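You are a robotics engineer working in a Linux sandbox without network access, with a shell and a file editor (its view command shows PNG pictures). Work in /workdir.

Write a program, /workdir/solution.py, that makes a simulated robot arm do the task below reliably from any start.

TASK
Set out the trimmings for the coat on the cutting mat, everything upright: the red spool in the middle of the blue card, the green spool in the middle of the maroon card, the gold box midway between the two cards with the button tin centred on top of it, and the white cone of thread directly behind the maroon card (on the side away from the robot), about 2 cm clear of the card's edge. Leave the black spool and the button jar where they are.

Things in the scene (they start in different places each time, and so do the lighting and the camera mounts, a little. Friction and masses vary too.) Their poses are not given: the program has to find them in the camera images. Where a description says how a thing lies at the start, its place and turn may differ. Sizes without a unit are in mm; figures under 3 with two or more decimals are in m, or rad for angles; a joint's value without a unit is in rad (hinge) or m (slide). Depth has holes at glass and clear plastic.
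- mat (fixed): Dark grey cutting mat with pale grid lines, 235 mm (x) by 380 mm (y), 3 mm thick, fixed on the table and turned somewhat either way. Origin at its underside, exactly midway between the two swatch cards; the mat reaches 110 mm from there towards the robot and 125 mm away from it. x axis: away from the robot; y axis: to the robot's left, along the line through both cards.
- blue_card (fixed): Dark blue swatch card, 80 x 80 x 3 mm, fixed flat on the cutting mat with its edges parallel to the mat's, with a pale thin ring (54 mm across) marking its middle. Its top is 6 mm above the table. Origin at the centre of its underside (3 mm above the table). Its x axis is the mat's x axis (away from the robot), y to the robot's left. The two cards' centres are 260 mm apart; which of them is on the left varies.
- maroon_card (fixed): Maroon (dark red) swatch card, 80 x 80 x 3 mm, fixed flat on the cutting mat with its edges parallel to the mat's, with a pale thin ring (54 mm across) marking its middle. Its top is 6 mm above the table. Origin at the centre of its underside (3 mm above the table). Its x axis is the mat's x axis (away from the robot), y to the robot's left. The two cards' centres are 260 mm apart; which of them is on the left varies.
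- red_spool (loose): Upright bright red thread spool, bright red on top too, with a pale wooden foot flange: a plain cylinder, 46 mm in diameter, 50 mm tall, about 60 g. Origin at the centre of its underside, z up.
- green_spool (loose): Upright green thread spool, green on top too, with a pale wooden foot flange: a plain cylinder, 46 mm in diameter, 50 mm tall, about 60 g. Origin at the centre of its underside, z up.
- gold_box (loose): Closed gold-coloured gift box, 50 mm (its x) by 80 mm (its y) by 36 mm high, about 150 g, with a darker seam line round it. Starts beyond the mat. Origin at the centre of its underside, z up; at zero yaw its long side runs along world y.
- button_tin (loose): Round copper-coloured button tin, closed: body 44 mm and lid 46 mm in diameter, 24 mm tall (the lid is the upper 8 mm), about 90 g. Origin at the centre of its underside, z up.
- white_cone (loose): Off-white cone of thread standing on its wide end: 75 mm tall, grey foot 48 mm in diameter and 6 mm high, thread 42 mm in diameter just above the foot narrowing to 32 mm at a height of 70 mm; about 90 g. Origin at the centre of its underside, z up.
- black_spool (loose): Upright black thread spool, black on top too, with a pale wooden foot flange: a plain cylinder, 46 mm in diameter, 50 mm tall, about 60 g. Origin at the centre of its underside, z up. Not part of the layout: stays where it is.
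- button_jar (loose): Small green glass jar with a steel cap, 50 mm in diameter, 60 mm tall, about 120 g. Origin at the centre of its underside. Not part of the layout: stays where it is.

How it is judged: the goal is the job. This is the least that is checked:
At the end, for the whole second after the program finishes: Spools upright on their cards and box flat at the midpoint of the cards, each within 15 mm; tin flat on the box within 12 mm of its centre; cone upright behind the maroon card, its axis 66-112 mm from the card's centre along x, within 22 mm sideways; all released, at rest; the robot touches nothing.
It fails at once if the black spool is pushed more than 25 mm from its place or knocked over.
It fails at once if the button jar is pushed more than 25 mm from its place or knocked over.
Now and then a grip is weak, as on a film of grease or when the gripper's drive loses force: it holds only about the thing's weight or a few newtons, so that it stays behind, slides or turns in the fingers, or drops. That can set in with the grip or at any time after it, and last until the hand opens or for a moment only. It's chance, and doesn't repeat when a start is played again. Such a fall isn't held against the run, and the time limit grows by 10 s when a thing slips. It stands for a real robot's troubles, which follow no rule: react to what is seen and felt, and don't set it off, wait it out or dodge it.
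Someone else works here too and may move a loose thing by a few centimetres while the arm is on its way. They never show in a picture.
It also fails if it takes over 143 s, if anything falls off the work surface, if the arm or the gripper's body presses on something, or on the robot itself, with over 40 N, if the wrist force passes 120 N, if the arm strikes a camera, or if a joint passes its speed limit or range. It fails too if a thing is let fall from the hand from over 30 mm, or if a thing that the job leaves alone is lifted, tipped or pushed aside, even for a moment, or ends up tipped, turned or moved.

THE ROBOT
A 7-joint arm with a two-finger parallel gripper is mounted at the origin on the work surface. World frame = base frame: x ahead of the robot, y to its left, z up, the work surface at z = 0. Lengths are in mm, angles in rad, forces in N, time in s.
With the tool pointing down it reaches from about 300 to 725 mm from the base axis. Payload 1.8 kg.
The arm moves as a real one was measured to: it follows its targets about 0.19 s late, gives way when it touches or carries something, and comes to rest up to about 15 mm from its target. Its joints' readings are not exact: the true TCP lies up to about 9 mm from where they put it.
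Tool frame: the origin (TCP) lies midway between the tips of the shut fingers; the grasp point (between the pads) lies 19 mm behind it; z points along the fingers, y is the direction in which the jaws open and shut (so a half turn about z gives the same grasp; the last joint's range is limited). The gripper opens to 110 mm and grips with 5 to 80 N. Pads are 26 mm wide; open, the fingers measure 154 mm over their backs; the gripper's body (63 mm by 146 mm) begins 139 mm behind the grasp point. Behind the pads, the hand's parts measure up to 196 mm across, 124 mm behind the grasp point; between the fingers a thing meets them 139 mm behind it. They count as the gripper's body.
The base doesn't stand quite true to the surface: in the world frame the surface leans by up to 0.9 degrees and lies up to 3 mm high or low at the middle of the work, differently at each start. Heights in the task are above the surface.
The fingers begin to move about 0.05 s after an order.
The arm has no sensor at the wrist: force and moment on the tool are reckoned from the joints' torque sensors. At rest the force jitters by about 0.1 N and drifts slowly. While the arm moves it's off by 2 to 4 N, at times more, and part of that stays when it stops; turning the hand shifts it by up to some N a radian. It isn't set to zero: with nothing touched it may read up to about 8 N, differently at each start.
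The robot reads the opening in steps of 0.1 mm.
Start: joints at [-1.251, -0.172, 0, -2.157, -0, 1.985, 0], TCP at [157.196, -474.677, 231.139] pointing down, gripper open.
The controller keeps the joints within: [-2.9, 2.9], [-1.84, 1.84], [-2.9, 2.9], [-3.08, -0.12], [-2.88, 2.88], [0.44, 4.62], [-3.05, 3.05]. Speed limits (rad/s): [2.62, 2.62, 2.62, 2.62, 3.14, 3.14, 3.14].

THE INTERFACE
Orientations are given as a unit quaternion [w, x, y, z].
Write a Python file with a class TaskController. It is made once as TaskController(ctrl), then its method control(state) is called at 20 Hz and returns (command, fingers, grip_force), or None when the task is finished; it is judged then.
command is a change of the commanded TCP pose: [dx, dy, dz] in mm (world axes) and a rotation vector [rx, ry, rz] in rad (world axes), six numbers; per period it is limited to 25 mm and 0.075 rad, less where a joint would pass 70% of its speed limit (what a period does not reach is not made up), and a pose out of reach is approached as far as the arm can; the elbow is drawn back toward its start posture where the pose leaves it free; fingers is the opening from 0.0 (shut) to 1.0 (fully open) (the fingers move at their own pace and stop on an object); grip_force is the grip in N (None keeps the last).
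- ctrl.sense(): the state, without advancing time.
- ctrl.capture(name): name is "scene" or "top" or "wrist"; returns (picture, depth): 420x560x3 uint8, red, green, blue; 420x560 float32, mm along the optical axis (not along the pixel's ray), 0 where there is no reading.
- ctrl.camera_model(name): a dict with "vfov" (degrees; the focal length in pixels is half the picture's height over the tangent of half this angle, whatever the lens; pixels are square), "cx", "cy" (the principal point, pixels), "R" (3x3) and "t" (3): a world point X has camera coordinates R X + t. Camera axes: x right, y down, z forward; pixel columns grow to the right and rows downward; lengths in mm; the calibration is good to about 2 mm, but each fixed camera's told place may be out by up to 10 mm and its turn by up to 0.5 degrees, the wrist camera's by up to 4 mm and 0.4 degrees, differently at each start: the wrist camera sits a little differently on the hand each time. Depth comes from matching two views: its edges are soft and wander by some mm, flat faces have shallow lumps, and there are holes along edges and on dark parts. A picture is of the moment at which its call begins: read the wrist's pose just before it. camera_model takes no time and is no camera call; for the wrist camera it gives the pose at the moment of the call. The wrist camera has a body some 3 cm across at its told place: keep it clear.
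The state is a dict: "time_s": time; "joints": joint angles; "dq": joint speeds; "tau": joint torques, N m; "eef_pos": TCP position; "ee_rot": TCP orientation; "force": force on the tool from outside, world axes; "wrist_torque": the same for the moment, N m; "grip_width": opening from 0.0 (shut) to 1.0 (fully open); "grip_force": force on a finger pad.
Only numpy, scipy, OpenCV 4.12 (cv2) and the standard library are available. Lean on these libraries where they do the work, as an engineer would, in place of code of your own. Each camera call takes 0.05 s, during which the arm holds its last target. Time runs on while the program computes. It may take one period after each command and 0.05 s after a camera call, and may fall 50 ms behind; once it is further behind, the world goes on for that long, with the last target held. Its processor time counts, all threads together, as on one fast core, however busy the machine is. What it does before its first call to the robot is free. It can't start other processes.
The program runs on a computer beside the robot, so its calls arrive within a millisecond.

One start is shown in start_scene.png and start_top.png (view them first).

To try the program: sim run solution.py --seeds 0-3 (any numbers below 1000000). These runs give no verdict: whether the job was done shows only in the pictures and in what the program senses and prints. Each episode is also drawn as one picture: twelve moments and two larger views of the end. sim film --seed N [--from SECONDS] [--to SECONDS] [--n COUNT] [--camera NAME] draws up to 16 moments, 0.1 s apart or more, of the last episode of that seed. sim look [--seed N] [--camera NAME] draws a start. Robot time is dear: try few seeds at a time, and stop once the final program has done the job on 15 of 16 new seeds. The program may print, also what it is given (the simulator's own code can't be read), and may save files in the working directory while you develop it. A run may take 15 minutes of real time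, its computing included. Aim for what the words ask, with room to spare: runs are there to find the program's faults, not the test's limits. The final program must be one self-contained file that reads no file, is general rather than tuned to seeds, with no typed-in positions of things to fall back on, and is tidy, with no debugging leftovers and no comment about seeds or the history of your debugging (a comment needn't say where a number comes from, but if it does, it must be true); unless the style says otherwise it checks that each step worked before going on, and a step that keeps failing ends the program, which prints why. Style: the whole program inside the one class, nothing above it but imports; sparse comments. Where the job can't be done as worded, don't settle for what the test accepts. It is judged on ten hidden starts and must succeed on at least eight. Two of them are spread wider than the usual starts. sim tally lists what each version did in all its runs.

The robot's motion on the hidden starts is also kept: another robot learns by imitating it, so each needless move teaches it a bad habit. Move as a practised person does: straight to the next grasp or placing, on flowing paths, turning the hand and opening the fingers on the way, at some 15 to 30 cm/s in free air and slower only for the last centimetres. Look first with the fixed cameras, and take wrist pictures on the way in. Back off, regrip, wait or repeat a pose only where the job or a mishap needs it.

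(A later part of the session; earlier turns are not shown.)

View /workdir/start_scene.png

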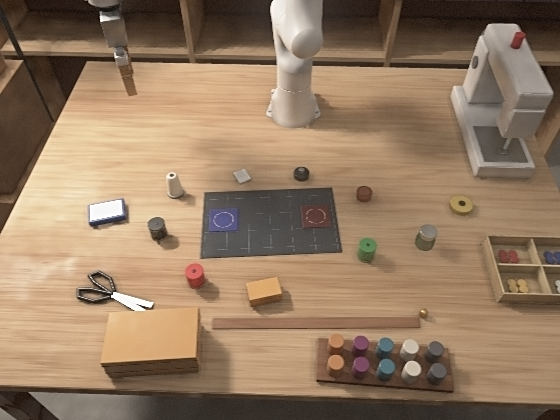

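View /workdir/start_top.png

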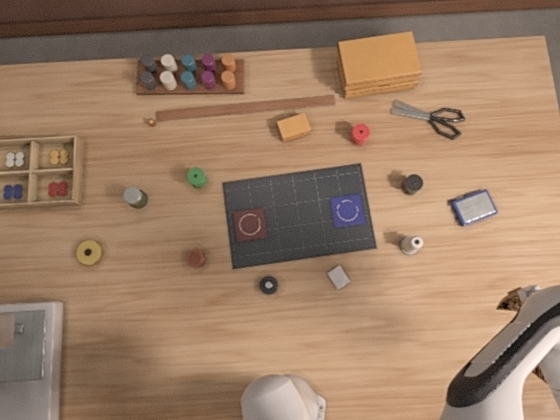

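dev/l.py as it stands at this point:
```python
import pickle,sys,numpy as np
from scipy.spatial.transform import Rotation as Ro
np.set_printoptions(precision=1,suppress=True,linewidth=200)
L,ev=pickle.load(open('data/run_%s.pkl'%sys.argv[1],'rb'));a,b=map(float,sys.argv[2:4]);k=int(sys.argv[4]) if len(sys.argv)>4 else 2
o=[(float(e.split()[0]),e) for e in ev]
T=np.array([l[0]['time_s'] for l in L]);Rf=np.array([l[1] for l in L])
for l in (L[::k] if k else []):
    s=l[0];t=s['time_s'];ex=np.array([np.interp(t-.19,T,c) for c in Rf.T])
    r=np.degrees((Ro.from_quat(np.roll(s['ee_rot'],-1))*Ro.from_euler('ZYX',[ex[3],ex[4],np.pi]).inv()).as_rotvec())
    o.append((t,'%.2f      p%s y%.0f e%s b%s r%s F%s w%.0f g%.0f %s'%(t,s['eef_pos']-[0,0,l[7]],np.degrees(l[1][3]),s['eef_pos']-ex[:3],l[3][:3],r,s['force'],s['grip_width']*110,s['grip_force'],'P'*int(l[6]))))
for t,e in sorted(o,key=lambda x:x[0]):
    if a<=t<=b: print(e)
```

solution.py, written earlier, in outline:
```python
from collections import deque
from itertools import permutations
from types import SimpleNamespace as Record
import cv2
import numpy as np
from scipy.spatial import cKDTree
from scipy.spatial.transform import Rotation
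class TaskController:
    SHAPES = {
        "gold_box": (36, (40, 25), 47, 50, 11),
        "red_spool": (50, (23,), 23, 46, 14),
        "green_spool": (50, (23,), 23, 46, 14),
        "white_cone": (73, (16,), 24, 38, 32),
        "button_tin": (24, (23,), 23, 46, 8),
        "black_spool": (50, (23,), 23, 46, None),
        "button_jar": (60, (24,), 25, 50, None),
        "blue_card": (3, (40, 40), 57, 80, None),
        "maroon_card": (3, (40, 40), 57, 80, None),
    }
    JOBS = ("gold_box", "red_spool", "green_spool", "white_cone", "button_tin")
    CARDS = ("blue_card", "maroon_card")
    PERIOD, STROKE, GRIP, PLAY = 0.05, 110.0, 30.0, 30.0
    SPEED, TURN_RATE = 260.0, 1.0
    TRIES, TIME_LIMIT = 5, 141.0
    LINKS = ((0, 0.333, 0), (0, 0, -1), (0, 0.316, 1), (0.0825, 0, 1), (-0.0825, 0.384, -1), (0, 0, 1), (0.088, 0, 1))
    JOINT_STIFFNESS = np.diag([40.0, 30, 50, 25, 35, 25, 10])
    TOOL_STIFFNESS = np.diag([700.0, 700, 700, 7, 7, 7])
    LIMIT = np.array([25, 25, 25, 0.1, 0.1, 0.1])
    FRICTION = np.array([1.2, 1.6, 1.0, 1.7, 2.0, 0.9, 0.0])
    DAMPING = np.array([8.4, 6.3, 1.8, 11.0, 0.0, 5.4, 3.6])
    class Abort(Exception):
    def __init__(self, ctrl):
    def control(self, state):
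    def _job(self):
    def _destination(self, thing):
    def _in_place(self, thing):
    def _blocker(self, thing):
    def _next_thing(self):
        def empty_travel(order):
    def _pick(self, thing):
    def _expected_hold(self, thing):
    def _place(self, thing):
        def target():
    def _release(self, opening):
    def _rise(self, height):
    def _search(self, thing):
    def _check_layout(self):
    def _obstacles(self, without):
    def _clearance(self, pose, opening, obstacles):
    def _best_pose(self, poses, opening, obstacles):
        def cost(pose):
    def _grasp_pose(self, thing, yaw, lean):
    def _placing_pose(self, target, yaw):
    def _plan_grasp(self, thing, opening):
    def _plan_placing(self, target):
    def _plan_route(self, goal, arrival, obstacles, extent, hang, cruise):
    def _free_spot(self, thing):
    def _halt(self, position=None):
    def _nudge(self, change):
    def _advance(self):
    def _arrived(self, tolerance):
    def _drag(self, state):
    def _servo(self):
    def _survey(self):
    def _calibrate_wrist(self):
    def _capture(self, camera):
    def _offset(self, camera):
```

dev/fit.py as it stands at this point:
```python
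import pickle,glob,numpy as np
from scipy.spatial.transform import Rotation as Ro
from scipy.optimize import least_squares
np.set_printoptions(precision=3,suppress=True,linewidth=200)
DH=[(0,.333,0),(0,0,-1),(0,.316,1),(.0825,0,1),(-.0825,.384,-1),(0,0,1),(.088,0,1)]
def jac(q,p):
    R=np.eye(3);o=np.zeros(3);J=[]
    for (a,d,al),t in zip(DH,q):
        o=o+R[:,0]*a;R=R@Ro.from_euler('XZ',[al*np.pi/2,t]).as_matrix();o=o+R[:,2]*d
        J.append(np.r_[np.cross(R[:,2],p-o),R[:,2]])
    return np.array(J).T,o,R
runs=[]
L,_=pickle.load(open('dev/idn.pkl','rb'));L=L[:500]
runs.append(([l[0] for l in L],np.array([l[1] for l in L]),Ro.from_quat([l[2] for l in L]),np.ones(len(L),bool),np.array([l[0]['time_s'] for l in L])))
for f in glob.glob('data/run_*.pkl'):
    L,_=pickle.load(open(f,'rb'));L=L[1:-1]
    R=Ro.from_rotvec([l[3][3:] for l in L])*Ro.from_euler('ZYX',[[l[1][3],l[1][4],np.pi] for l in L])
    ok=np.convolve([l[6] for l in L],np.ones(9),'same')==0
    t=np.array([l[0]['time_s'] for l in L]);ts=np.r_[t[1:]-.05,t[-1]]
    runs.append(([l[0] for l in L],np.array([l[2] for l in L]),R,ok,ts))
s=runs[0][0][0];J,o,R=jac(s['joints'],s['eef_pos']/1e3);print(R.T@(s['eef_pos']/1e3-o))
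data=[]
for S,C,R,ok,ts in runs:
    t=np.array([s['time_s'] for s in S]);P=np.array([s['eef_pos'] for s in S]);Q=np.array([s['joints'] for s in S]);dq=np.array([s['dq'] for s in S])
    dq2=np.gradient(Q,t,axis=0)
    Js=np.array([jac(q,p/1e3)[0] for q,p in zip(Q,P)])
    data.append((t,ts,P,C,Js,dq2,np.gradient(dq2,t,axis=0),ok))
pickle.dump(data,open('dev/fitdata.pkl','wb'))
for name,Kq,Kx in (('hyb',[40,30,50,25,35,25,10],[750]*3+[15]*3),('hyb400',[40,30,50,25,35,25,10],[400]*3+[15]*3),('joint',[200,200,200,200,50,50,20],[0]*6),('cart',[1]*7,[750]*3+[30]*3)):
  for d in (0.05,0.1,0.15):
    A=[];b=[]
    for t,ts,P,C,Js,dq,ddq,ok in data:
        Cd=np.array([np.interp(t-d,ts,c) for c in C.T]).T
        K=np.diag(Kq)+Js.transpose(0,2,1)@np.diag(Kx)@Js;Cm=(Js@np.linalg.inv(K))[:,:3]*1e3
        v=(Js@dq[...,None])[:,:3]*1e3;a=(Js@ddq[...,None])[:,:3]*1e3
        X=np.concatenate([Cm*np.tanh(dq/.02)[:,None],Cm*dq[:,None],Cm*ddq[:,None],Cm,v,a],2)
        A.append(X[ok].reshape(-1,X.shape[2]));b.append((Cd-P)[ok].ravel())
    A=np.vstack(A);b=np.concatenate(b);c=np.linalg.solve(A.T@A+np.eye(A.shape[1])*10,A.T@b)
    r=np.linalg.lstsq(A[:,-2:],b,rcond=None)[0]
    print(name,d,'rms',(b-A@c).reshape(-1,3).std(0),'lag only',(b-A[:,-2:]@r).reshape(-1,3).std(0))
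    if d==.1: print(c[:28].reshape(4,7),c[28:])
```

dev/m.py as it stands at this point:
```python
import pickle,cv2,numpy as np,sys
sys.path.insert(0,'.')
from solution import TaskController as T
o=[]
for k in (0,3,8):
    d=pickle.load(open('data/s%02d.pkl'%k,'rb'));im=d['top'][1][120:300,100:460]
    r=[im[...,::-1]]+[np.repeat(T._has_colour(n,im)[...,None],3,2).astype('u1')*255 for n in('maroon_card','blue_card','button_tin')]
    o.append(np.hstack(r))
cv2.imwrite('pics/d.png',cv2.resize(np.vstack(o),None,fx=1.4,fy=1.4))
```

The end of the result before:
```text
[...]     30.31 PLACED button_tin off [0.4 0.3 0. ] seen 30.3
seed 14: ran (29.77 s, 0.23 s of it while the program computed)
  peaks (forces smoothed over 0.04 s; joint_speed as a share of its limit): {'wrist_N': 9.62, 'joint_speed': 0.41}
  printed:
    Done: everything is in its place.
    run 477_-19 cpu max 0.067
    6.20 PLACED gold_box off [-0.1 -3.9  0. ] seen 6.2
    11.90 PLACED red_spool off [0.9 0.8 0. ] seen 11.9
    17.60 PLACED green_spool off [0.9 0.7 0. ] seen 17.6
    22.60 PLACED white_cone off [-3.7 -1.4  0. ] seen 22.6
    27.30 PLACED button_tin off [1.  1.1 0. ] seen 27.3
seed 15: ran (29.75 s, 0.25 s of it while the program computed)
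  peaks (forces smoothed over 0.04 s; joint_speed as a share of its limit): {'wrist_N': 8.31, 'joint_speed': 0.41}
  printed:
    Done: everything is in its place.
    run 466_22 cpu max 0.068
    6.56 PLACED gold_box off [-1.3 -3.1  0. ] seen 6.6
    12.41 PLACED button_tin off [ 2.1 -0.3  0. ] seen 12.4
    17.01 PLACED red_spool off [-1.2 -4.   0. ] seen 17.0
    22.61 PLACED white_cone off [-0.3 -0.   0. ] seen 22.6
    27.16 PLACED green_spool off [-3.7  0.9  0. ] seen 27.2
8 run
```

```bash
cd /workdir; python3 dev/l.py 448_33 4.2 9 3; echo; python3 dev/l.py 500_14 25 33 3
cat > dev/path.py <<'E'
import pickle,sys,glob,cv2,numpy as np
o=[]
for f in sorted(glob.glob('data/run_*.pkl'))[:6]:
    L,ev=pickle.load(open(f,'rb'));t=np.array([l[0]['time_s'] for l in L]);P=np.array([l[0]['eef_pos'] for l in L]);w=np.array([l[0]['grip_force'] for l in L])>3
    v=np.linalg.norm(np.diff(P,axis=0),axis=1)/np.diff(t);im=np.full((300,1800,3),255,'u1')
    for i in range(len(t)-2):
        c=(0,0,220) if w[i] else (200,80,0)
        cv2.line(im,(int(200-P[i,1]*.4),int(330-P[i,0]*.4)),(int(200-P[i+1,1]*.4),int(330-P[i+1,0]*.4)),c)
        cv2.line(im,(int(650-P[i,1]*.5),int(250-P[i,2]*.5)),(int(650-P[i+1,1]*.5),int(250-P[i+1,2]*.5)),c)
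        cv2.line(im,(int(900+t[i]*26),int(290-v[i]*.7)),(int(900+t[i+1]*26),int(290-v[i+1]*.7)),c)
        cv2.line(im,(int(900+t[i]*26),int(40-L[i][1][3]*20)),(int(900+t[i+1]*26),int(40-L[i+1][1][3]*20)),(0,150,0))
    for s in(150,300): cv2.line(im,(900,int(290-s*.7)),(1800,int(290-s*.7)),(200,200,200))
    cv2.putText(im,f,(400,20),0,.5,0);o.append(im)
cv2.imwrite('pics/d.png',np.vstack(o))
E
python3 dev/path.py
```

View /workdir/pics/d.png

```text
4.25      p[672.2  47.2   9.8] y-68 e[ 1.6 -1.  -1.3] b[-0.1 -0.8  0.2] r[-0.1  0.4 -0.4] F[ 1.7  4.4 -0.5] w80 g0 
4.40      p[672.2  47.5   8.3] y-68 e[ 1.6 -0.9 -2.7] b[-0.7 -0.4  1.1] r[-0.5  0.3 -0.1] F[ 2.   4.1 -1. ] w48 g30 
4.45   look [672.3  47.6   8.2] mat [0. 0.] floor 10.6 held [-2.7  0.   8.2] 0.0 48.0 30.0
4.45 PICKED gold_box True [670.5  48.5] err [ 1.8 -0.9 -2.8] w 48.0 foot [-2.7  0.   8.2] 0.0
4.60      p[672.4  47.7   8.7] y-69 e[ 1.9 -0.8 -2.5] b[-1.2 -0.2  1.8] r[-0.5  0.1  0. ] F[ 0.7  4.3 -1.7] w49 g7 
4.75   look [671.2  48.3  14.7] mat [0. 0.] floor 10.4 held [-1.7  0.  14.7] 0.0 49.5 3.5
4.75      p[671.2  48.3  15.3] y-72 e[ 1.  -0.2  0.3] b[-1.4 -0.2  1.9] r[-0.2 -0.1 -0. ] F[ 3.1  5.  -2.5] w49 g3 
4.95      p[652.1  46.5  31.7] y-77 e[ 6.1  1.2 -3.3] b[-1.2 -0.2  1.8] r[0.  0.1 2.4] F[ 3.4  4.5 -0.7] w47 g30 
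5.05   look [633.4  44.6  34.7] mat [-0.6  0.5] floor 9.0 held [-0.5  0.  21. ] 0.0 46.6 30.0
5.15      p[610.   41.7  38.4] y-80 e[ 1.4  1.3 -2.2] b[-1.4 -0.4  2.4] r[0.1 0.5 2.4] F[ 2.1  6.  -2.3] w47 g30 
5.30      p[585.6  36.1  44.4] y-84 e[-11.2  -3.    2. ] b[-0.4 -0.2  2.3] r[-0.6  0.7  1.3] F[ 0.1  4.2 -3.1] w47 g30 
5.35   look [583.8  35.9  45.3] mat [-1. -1.] floor 8.9 held [-0.8  0.  21.1] 0.0 46.6 30.0
5.50      p[576.8  38.5  45.9] y-93 e[-2.  -0.6  1.2] b[0.6 0.1 2. ] r[-0.2  0.   2. ] F[ 2.6  3.5 -2.5] w47 g30 
5.65   look [560.   40.2  42.4] mat [-0.5  0.9] floor 8.1 held [-0.9  0.  21. ] 0.0 46.6 30.0
5.65      p[560.   40.2  43. ] y-96 e[ 3.   1.2 -2.4] b[ 0.2 -0.1  2.3] r[-0.1  0.4  2.5] F[ 2.3  4.8 -4.1] w47 g30 
5.85      p[542.1  38.4  40.1] y-96 e[ 3.4 -0.4  0.7] b[-0.6 -0.2  2.9] r[-0.4  0.3  1. ] F[ 1.6  4.1 -1. ] w47 g30 
5.95   look [539.8  36.5  34.9] mat [-0.2  0.8] floor 8.3 held [-0.7  0.  21.1] 0.0 46.6 30.0
6.05      p[537.2  34.7  29.6] y-96 e[-1.  -4.2 -1.9] b[-0.7  0.7  3.1] r[-0.3 -0.1 -0.3] F[ 2.9  5.3 -2.1] w47 g30 P
6.20      p[535.3  34.4  24.3] y-96 e[-2.9 -4.4 -1.6] b[0.1 2.  3.1] r[-0.3  0.1 -0.4] F[ 0.8  3.7 -0. ] w47 g30 P
6.35      p[537.5  36.3  23.7] y-96 e[-0.7 -2.5  1.6] b[0.6 3.3 3.1] r[-0.3 -0.3 -0.2] F[ 1.5  3.2 -1.2] w56 g0 P
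6.40   look [537.4  36.9  23.7] mat [-1.3 -1.8] floor 8.3 golbox [537.2  36.3]
6.40 PLACED gold_box off [80.8 13.4  0. ] seen 6.4
6.40 PICK gold_box [537.2  36.3]
6.55      p[537.3  37.   23.6] y-96 e[ 1.4  2.1 -0.2] b[0.1 2.5 3.2] r[-0.1 -0.3 -0.5] F[ 1.6  2.8 -0.8] w80 g0 
6.70      p[537.1  34.6  22.7] y-96 e[ 1.  -0.5  0.2] b[-0.2  2.4  3.2] r[-0.2 -0.2 -0.8] F[1.9 3.1 0.4] w80 g0 
6.85      p[536.9  34.2  18.4] y-96 e[ 0.2 -1.6  0.8] b[-0.3  2.9  3. ] r[-0.2 -0.1 -0.8] F[2.3 4.3 0.3] w80 g0 
7.00      p[536.2  35.8  14.3] y-96 e[-1.  -0.5  0. ] b[-0.1  3.2  2.8] r[-0.1  0.1 -0.6] F[3.5 5.  0.4] w80 g0 
7.15      p[536.2  37.2  14. ] y-96 e[-1.   0.8 -0. ] b[0.3 3.  2.9] r[-0.1  0.1 -0.3] F[ 3.1  3.9 -0.3] w48 g30 
7.20   look [536.2  37.2  14. ] mat [0.3 2.2] floor 8.3 held [-0.1  0.  10.9] 0.0 47.6 30.0
7.20 PICKED gold_box True [537.5  38.6] err [-1.   0.8 -0.1] w 47.6 foot [-0.1  0.  10.9] 0.0
7.35      p[536.2  37.1  14. ] y-96 e[-1.   0.7 -0.2] b[0.6 2.8 2.9] r[-0.   0.1 -0.2] F[ 2.2  4.3 -0.4] w48 g30 
7.50   look [537.5  36.9  17.2] mat [ 0.  -0.4] floor 8.2 held [ 0.3  0.  10.9] 0.0 47.6 30.0
7.50      p[537.5  36.9  17.8] y-96 e[ 0.6  0.6 -0.1] b[0.6 2.7 2.9] r[ 0.1 -0.3 -0.2] F[ 1.8  3.9 -2.6] w48 g30 
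7.70      p[525.   34.4  30.3] y-95 e[11.5  1.4 -3.8] b[0.2 2.7 3.1] r[ 0.1 -0.7 -0.2] F[ 3.3  4.1 -2. ] w48 g30 
7.80   look [507.5  31.5  32.7] mat [-0.4 -1.5] floor 7.1 held [ 0.1  0.  11. ] 0.0 47.6 30.0
7.90      p[488.   28.5  35.9] y-95 e[ 4.8 -0.2  0.5] b[-0.6  2.7  3.2] r[-0.   0.1 -0.2] F[ 1.6  3.3 -2.5] w48 g30 
8.05      p[464.7  25.4  37. ] y-95 e[ 2.7 -0.3  2.8] b[-1.2  2.8  2.7] r[-0.2  0.6 -0.2] F[ 0.4  4.1 -0.8] w48 g30 
8.10   look [460.2  24.8  35.3] mat [-0.2 -0.5] floor 7.0 held [ 0.1  0.  10.9] 0.0 47.6 30.0
8.25      p[455.9  23.   25. ] y-95 e[-0.5 -1.  -0.6] b[-1.2  3.   2.6] r[-0.1 -0.1 -0.1] F[ 0.3  4.3 -1.6] w48 g30 
8.40      p[452.7  21.6  15.5] y-95 e[-3.6 -1.8 -4. ] b[-0.4  3.5  2.6] r[-0.   0.2 -0.1] F[ 1.5  3.7 -1.9] w48 g30 P
8.55      p[454.5  22.3  13.9] y-95 e[-1.8 -1.  -1.2] b[0.7 4.  2.6] r[ 0.  -0.  -0.1] F[ 1.3  5.  -0.8] w57 g0 P
8.60   look [454.6  22.7  13.8] mat [-0.3  1.5] floor 6.9 golbox [453.6  21.8]
8.60 PLACED gold_box off [-2.1 -2.5  0. ] seen 8.6
8.60 PICK red_spool [ 600.2 -215.5]
8.75      p[454.7  23.6  13.9] y-95 e[ 2.1  1.8 -0. ] b[0.1 3.6 2.6] r[ 0.  -0.1  0. ] F[ 1.1  5.  -0.9] w80 g0 
8.90   look [457.2  23.2  18.8] mat [ 0.2 -0.1] floor 7.1 golbox [453.8  21.9]
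8.90      p[457.2  23.2  18.8] y-95 e[4.7 1.4 1.7] b[-0.4  3.3  2.5] r[ 0.  -0.6 -0. ] F[ 0.1  5.5 -2.6] w80 g0 

25.11      p[598.3 280.9  21.1] y-13 e[-1.4  2.3  2.1] b[-2.1  0.8  0.8] r[0.5 0.6 0.2] F[0.9 3.6 0.7] w76 g0 
25.11   look [598.3 280.9  21.1] mat [0.  2.2] floor 6.8 whione [595.6 132.5] buttin [598.6 281.4]
25.31      p[597.3 282.7   9.2] y-13 e[-1.6  2.3  0.8] b[-1.6 -0.1  0.6] r[0.5 0.6 0.2] F[0.9 3.9 3.1] w76 g0 
25.46      p[597.3 283.    6.8] y-13 e[-1.5  2.2 -1.1] b[-1.  -1.   0.9] r[0.4 0.5 0.1] F[0.7 4.2 3.1] w67 g0 
25.61      p[598.2 282.8   6.8] y-13 e[-0.5  1.5 -1. ] b[-0.7 -1.6  1.3] r[0.3 0.4 0.1] F[0.6 4.1 2.6] w42 g30 
25.61   look [598.2 282.8   6.9] mat [0. 0.] floor 6.9 held [0.2 0.  6.4] 0.0 42.1 30.0
25.61 PICKED button_tin True [598.6 281.4] err [-0.4  1.4 -1.2] w 42.1 foot [0.2 0.  6.4] 0.0
25.81      p[598.7 282.6   7.5] y-13 e[ 0.1  1.3 -1.5] b[-0.7 -1.9  1.5] r[0.2 0.2 0.1] F[0.3 3.  1.9] w44 g3 
25.91   look [599.3 282.3  11.7] mat [0. 0.] floor 7.0 held [ 0.1  0.  11.3] 0.0 44.0 2.8
26.01      p[597.5 279.4  21.1] y-13 e[1.  0.4 0.5] b[-0.8 -2.   1.5] r[ 0.3 -0.4 -0.1] F[ 0.6  5.5 -0.6] w42 g2 
26.16      p[588.6 267.1  40. ] y-13 e[ 5.8  5.  -4.1] b[-1.9 -2.5  1.7] r[ 0.2 -1.  -0.5] F[0.1 4.3 1.1] w15 g0 
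26.31      p[584.2 260.3  53. ] y-13 e[3.8 1.2 5.7] b[-3.4 -3.4  0.7] r[ 0.1 -1.1 -0.8] F[0.3 3.4 3.2] w67 g0 
26.31   look [584.2 260.3  53. ] mat [0. 0.] floor 6.6 greool [512.5 130.3] whione [594.8 129.3] buttin [599.2 278.9]
26.31 PLACED button_tin off [100.5 274.9 -39. ] seen 26.3
26.31 PICK button_tin [599.2 278.9]
26.51      p[582.5 259.5  50.3] y-13 e[ 1.4 -0.3  2.9] b[-4.  -3.5 -0.3] r[-0.  -0.8 -0.5] F[1.2 4.5 3.4] w76 g0 
26.61   look [583.  260.3  47.1] mat [-0.6  0.3] floor 6.8 greool [511.8 130.8] whione [594.9 129.2] buttin [598.6 279.2]
26.71      p[587.4 264.3  46.5] y-13 e[-0.2 -2.4 -2.9] b[-4.1 -3.2 -0.1] r[-0.1 -0.4 -0.3] F[-0.8  3.9  1.9] w76 g0 
26.86      p[596.6 272.6  45.3] y-13 e[-0.5 -4.2 -1.6] b[-4.1 -2.6  0.5] r[ 0.  -0.7 -0. ] F[-0.8  5.6  2.9] w76 g0 
26.91   look [598.  274.3  42.6] mat [-0.   0.3] floor 6.7 whione [594.8 129.8] buttin [598.6 279.3]
27.06      p[595.8 275.4  28.7] y-13 e[-3.  -3.7  1. ] b[-3.8 -1.9  0.6] r[-0.4  0.2  0.2] F[0.6 5.4 2.2] w76 g0 
27.21      p[592.6 274.5  15.9] y-13 e[-6.  -4.7  0.6] b[-2.2 -0.6  0.4] r[-0.7  0.9  0.3] F[1.1 4.1 1.8] w76 g0 
27.21   look [592.6 274.5  15.9] mat [0.2 1.9] floor 6.9 whione [595.4 133.2] buttin [598.4 279.7]
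27.41      p[595.7 276.1   7.1] y-13 e[-2.9 -3.2 -0.8] b[-0.9  0.7  0.7] r[-0.4  0.5  0.3] F[0.5 4.6 2.2] w76 g0 
27.56      p[596.3 276.6   6.8] y-13 e[-2.2 -2.9 -1.1] b[0.  1.8 1.1] r[-0.4  0.4  0.3] F[0.4 4.  3.3] w76 g0 
27.71      p[597.3 277.6   7.6] y-13 e[-1.1 -2.1 -0.4] b[0.6 2.7 1.4] r[-0.3  0.2  0.3] F[0.3 4.  3.5] w67 g0 
27.86      p[597.8 278.3   7.8] y-13 e[-0.6 -1.5 -0.1] b[0.8 3.3 1.4] r[-0.3  0.1  0.4] F[-0.1  4.5  1.9] w40 g30 
27.86   look [597.8 278.3   7.8] mat [0. 0.] floor 6.9 held [-0.   0.   7.3] 0.0 40.4 30.0
27.86 PICKED button_tin True [598.4 279.7] err [-0.6 -1.5 -0.2] w 40.4 foot [-0.   0.   7.3] 0.0
28.06      p[597.9 278.4   8.1] y-13 e[-0.5 -1.3 -1.1] b[1.  3.6 1.5] r[-0.3  0.1  0.4] F[0.4 4.4 1.5] w40 g30 
28.16   look [599.2 279.   11.1] mat [0. 0.] floor 7.0 held [-0.3  0.   7.4] 0.0 40.4 30.0
28.26      p[599.7 278.3  19.6] y-13 e[ 3.1  0.8 -1.1] b[0.8 3.6 1.6] r[ 0.  -0.6  0.3] F[ 0.8  4.3 -0.5] w40 g30 
28.41      p[592.2 268.4  38. ] y-13 e[ 9.1  7.  -6.4] b[0.1 3.2 1.9] r[ 0.1 -1.2 -0.1] F[ 0.7  5.3 -0.5] w40 g30 
28.46   look [586.8 261.6  45. ] mat [0. 0.] floor 6.8 greool [511.9 131.8] whione [594.6 129.1] held [0.1 0.  7.3] 0.0 40.4 30.0
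28.61      p[568.1 233.9  67.9] y-13 e[ 9.   5.4 -2. ] b[-0.7  2.8  2.1] r[-0.4 -0.8 -0.7] F[1.7 3.9 0.6] w40 g30 
28.76      p[550.5 202.1  85.2] y-13 e[8.1 1.4 1.5] b[-1.5  2.6  2. ] r[-0.5 -0.7 -0.5] F[1.4 4.  1.5] w40 g30 
28.76   look [550.5 202.1  85.5] mat [ 2.3 -7.4] floor 6.4 greool [512.6 130. ] whione [594.7 127.1] held [-0.1  0.   7.3] 0.0 40.4 30.0
28.96      p[522.4 151.7  89.5] y-13 e[4.7 8.3 1.9] b[-1.8  2.8  1.8] r[-0.8  0.5 -0.5] F[0.9 5.3 0.6] w40 g30 
29.06   look [512.8 127.7  90.1] mat [-0.4 -0.9] floor 6.3 golbox [497.9   1.3] whione [593.7 125. ] held [-0.1  0.   7.3] 0.0 40.4 30.0
29.16      p[507.6 102.9  88.5] y-13 e[ 0.1 -1.8  0.9] b[-1.8  3.1  1.6] r[-0.7  0.7 -0.4] F[-0.4  5.1  0.8] w40 g30 
29.31      p[502.4  66.8  85.5] y-13 e[0.7 3.9 0.7] b[-1.8  3.2  1.6] r[-0.5  0.5 -0.5] F[ 0.1  3.7 -0.5] w40 g30 
29.36   look [501.1  55.6  85.4] mat [-1.8  0. ] floor 6.0 golbox [ 4.98e+02 -2.00e-01] greool [510.2 130.2] whione [592.4 123.4] held [-0.3  0.   7.3] 0.0 40.4 30.0
29.51      p[498.1  26.2  78.3] y-13 e[-1.1  0.4  0.6] b[-1.6  3.3  1.6] r[-0.4  0.5 -0.5] F[0.8 2.6 1.1] w40 g30 
29.66      p[497.7   9.5  71.4] y-13 e[-0.6  1.3 -0.6] b[-1.5  3.2  1.6] r[-0.1  0.1 -0.4] F[0.6 3.5 0.6] w40 g30 
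29.66   look [497.7   9.5  71.5] mat [-3.5  1. ] floor 5.5 golbox [ 4.984e+02 -3.000e-01] greool [507.9 129.9] whione [592. 123.] held [-0.3  0.   7.3] 0.0 40.4 30.0
29.86      p[497.1   2.3  57.9] y-13 e[-1.1  2.3  0.4] b[-1.3  2.6  2.2] r[-0.1  0.2 -0.2] F[0.6 3.9 0.6] w40 g30 
30.01      p[497.5   0.3  51. ] y-13 e[-0.9  0.5 -1.8] b[-1.   2.4  2.4] r[-0.1  0.3 -0.1] F[-0.1  4.   1.9] w40 g30 P
30.16      p[499.   -0.   46.4] y-13 e[ 0.6  0.2 -1.3] b[-1.   2.3  2.4] r[-0.1  0.1 -0.1] F[-1.8  4.1 10.3] w40 g30 P
30.31      p[500.    0.1  46.7] y-13 e[1.4 0.4 2.5] b[-1.4  2.2  2.3] r[-0.  -0.1 -0.1] F[0.1 3.8 2. ] w65 g0 
30.31   look [5.00e+02 1.00e-01 4.67e+01] mat [1.3 0.1] floor 5.4 greool [508.5 131.5] whione [591. 123.] buttin [5.001e+02 2.000e-01]
30.31 PLACED button_tin off [0.4 0.3 0. ] seen 30.3
30.51      p[500.3  -0.3  47.3] y-13 e[ 1.3 -0.2 -0.5] b[-1.7  2.2  2.3] r[-0.  -0.1 -0.1] F[0.1 4.1 0.9] w76 g0 
30.61   look [ 5.022e+02 -2.000e-01  5.190e+01] mat [ 0.5 -0.3] floor 5.5 golbox [496.3   0.6] greool [509.6 130.9] whione [591.1 123.3] buttin [ 5.002e+02 -1.000e-01]
30.71      p[501.1   0.4  62.7] y-13 e[2.1 0.5 1.4] b[-2.   2.2  2.1] r[ 0.3 -0.5 -0.2] F[-0.5  3.2  0.6] w76 g0 
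30.86      p[499.1   2.3  88. ] y-13 e[ 0.1  2.3 -4.5] b[-2.1  2.   2.1] r[ 0.7 -0.4 -0.2] F[-0.3  4.1  0. ] w76 g0 
30.91   look [498.7   3.1  98.1] mat [ 0.  -2.2] floor 5.4 golbox [496.5  -0.8] redool [ 492.5 -128.5] greool [509.8 128.6] whione [592.3 121.6] buttin [500.6  -1.9]
31.06      p[499.2   4.5 129.6] y-13 e[0.1 4.5 0.8] b[-2.   1.2  1.9] r[ 1.1 -0.7  0. ] F[0.  3.9 3.1] w76 g0 
31.21      p[501.3   3.7 149.3] y-13 e[2.3 3.7 3.1] b[-2.6 -0.2  0.8] r[ 1.  -1.2  0.2] F[0.8 3.4 1.8] w76 g0 
31.21   look [501.3   3.7 149.3] mat [-0.3 -1.6] floor 5.2 golbox [496.6  -3. ] redool [ 492.  -131.1] greool [509.2 127.1] whione [592.4 119.9] buttin [500.9  -3.8]
```

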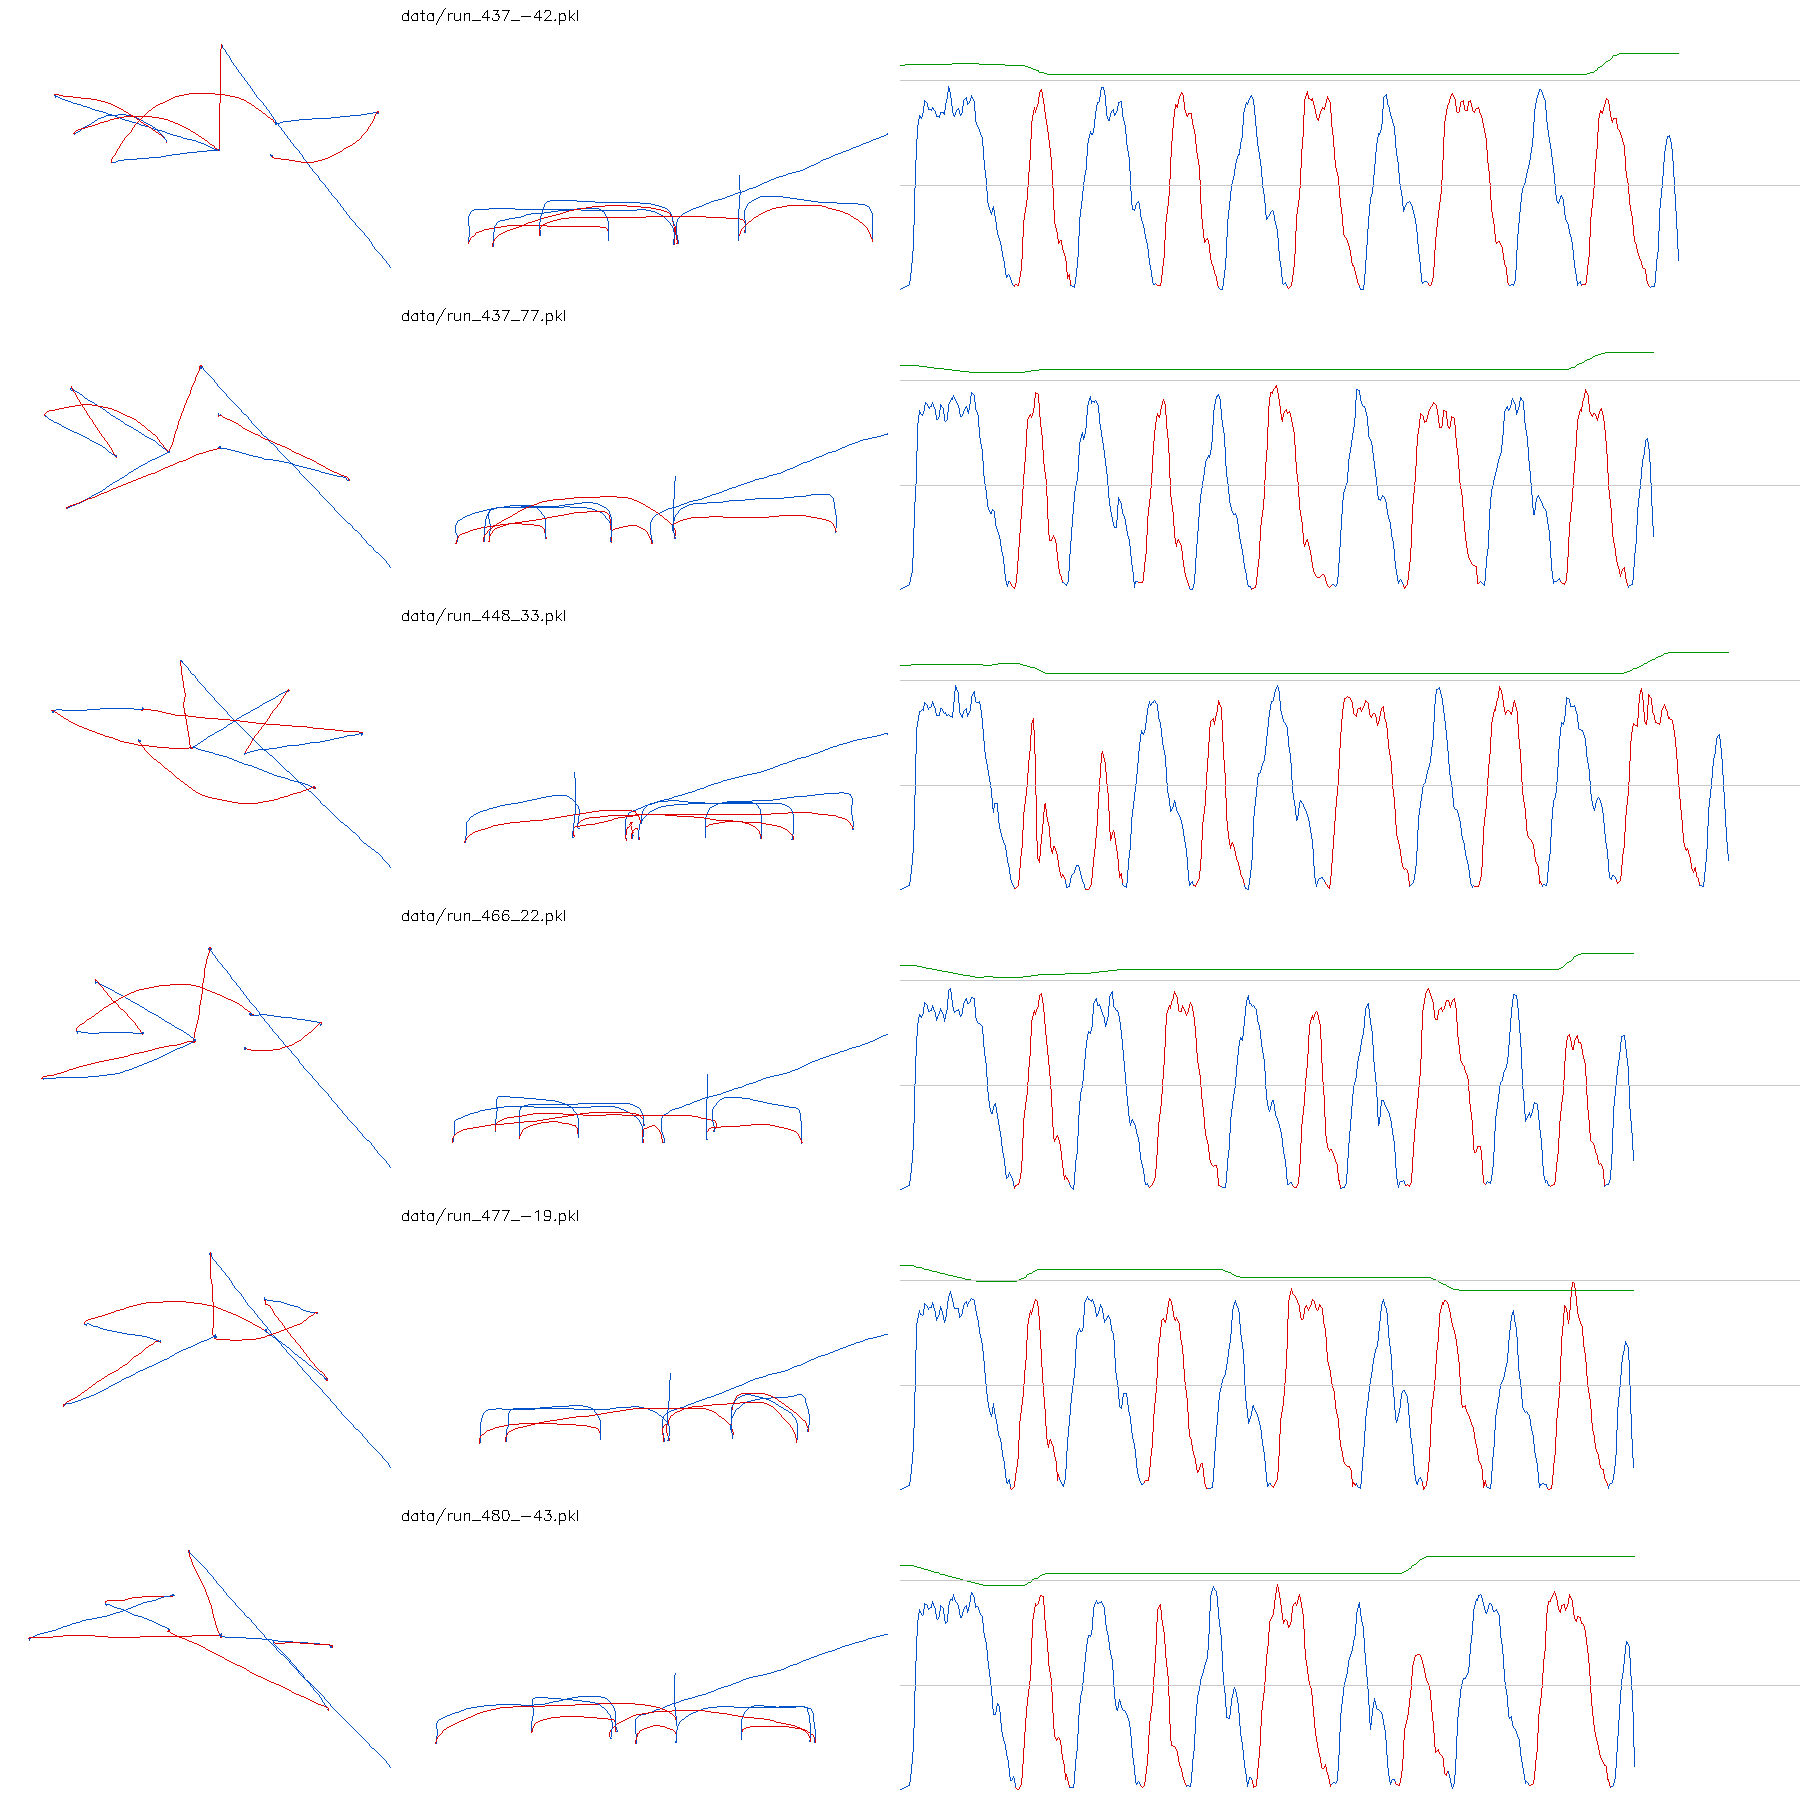

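```bash
cd /workdir; cat > dev/card.py <<'E'
import pickle,sys,glob,cv2,numpy as np
sys.path.insert(0,'.')
from solution import TaskController,Record
np.set_printoptions(precision=1,suppress=True)
R=[];o=[]
for run in sorted(glob.glob('data/run_*.pkl')):
    P=sum([pickle.load(open(f,'rb')) for f in sorted(glob.glob(run.replace('run_','pic_')[:-4]+'_*'))],[])
    class C:
        i=0
        def sense(s): return P[s.i][1]
        def camera_model(s,n): return P[s.i][2]
        def capture(s,n): s.i+=1; return P[s.i-1][3:]
    c=C();t=TaskController(c);t._survey();seq={n:[] for n in t.CARDS}
    while P[c.i][0]=='wrist':
        t.state=c.sense();t._look();v=t.wrist_view
        for n in t.CARDS:
            k=t.things[n];hand=v.state['eef_pos']
            h=np.linalg.norm(k.xy-hand[:2])<240 and t._locate(v,k,k.xy,16)
            if h: seq[n].append((hand,h.xy,v.picture,v.rotation@(np.r_[h.xy,v.plane@np.r_[h.xy,1]+6]-v.origin),v.focal,v.centre))
        if c.i>=len(P): break
    for n,q in seq.items():
        A=np.array([np.r_[a[0]-q[0][0],1] for a in q]);b=np.array([a[1] for a in q]);w=np.ones(len(q),bool)
        for _ in range(3): r=np.linalg.norm(b-A@np.linalg.lstsq(A[w],b[w],rcond=None)[0],axis=1);w=r<2.5
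        R+=list(r)
        for a,e in zip(q,r):
            if e>3.5 and len(o)<24:
                u,vv=np.int32(a[3][:2]/a[3][2]*a[4]+a[5]);im=cv2.copyMakeBorder(a[2][...,::-1].copy(),200,200,200,200,0)[vv+120:vv+280,u+120:u+280].copy()
                cv2.circle(im,(80,80),2,(0,255,255),-1);cv2.putText(im,'%.1f'%e,(0,15),0,.5,(0,255,255));o.append(cv2.resize(im,(240,240)))
print(len(R),np.percentile(R,[50,90,97,99,100]))
o+=[np.zeros((240,240,3),'u1')]*(24-len(o));cv2.imwrite('pics/d.png',np.vstack([np.hstack(o[k:k+6]) for k in(0,6,12,18)]))
E
python3 dev/card.py
```

View /workdir/pics/d.png

```text
531 [0.8 2.2 3.4 4.2 5.9]
```

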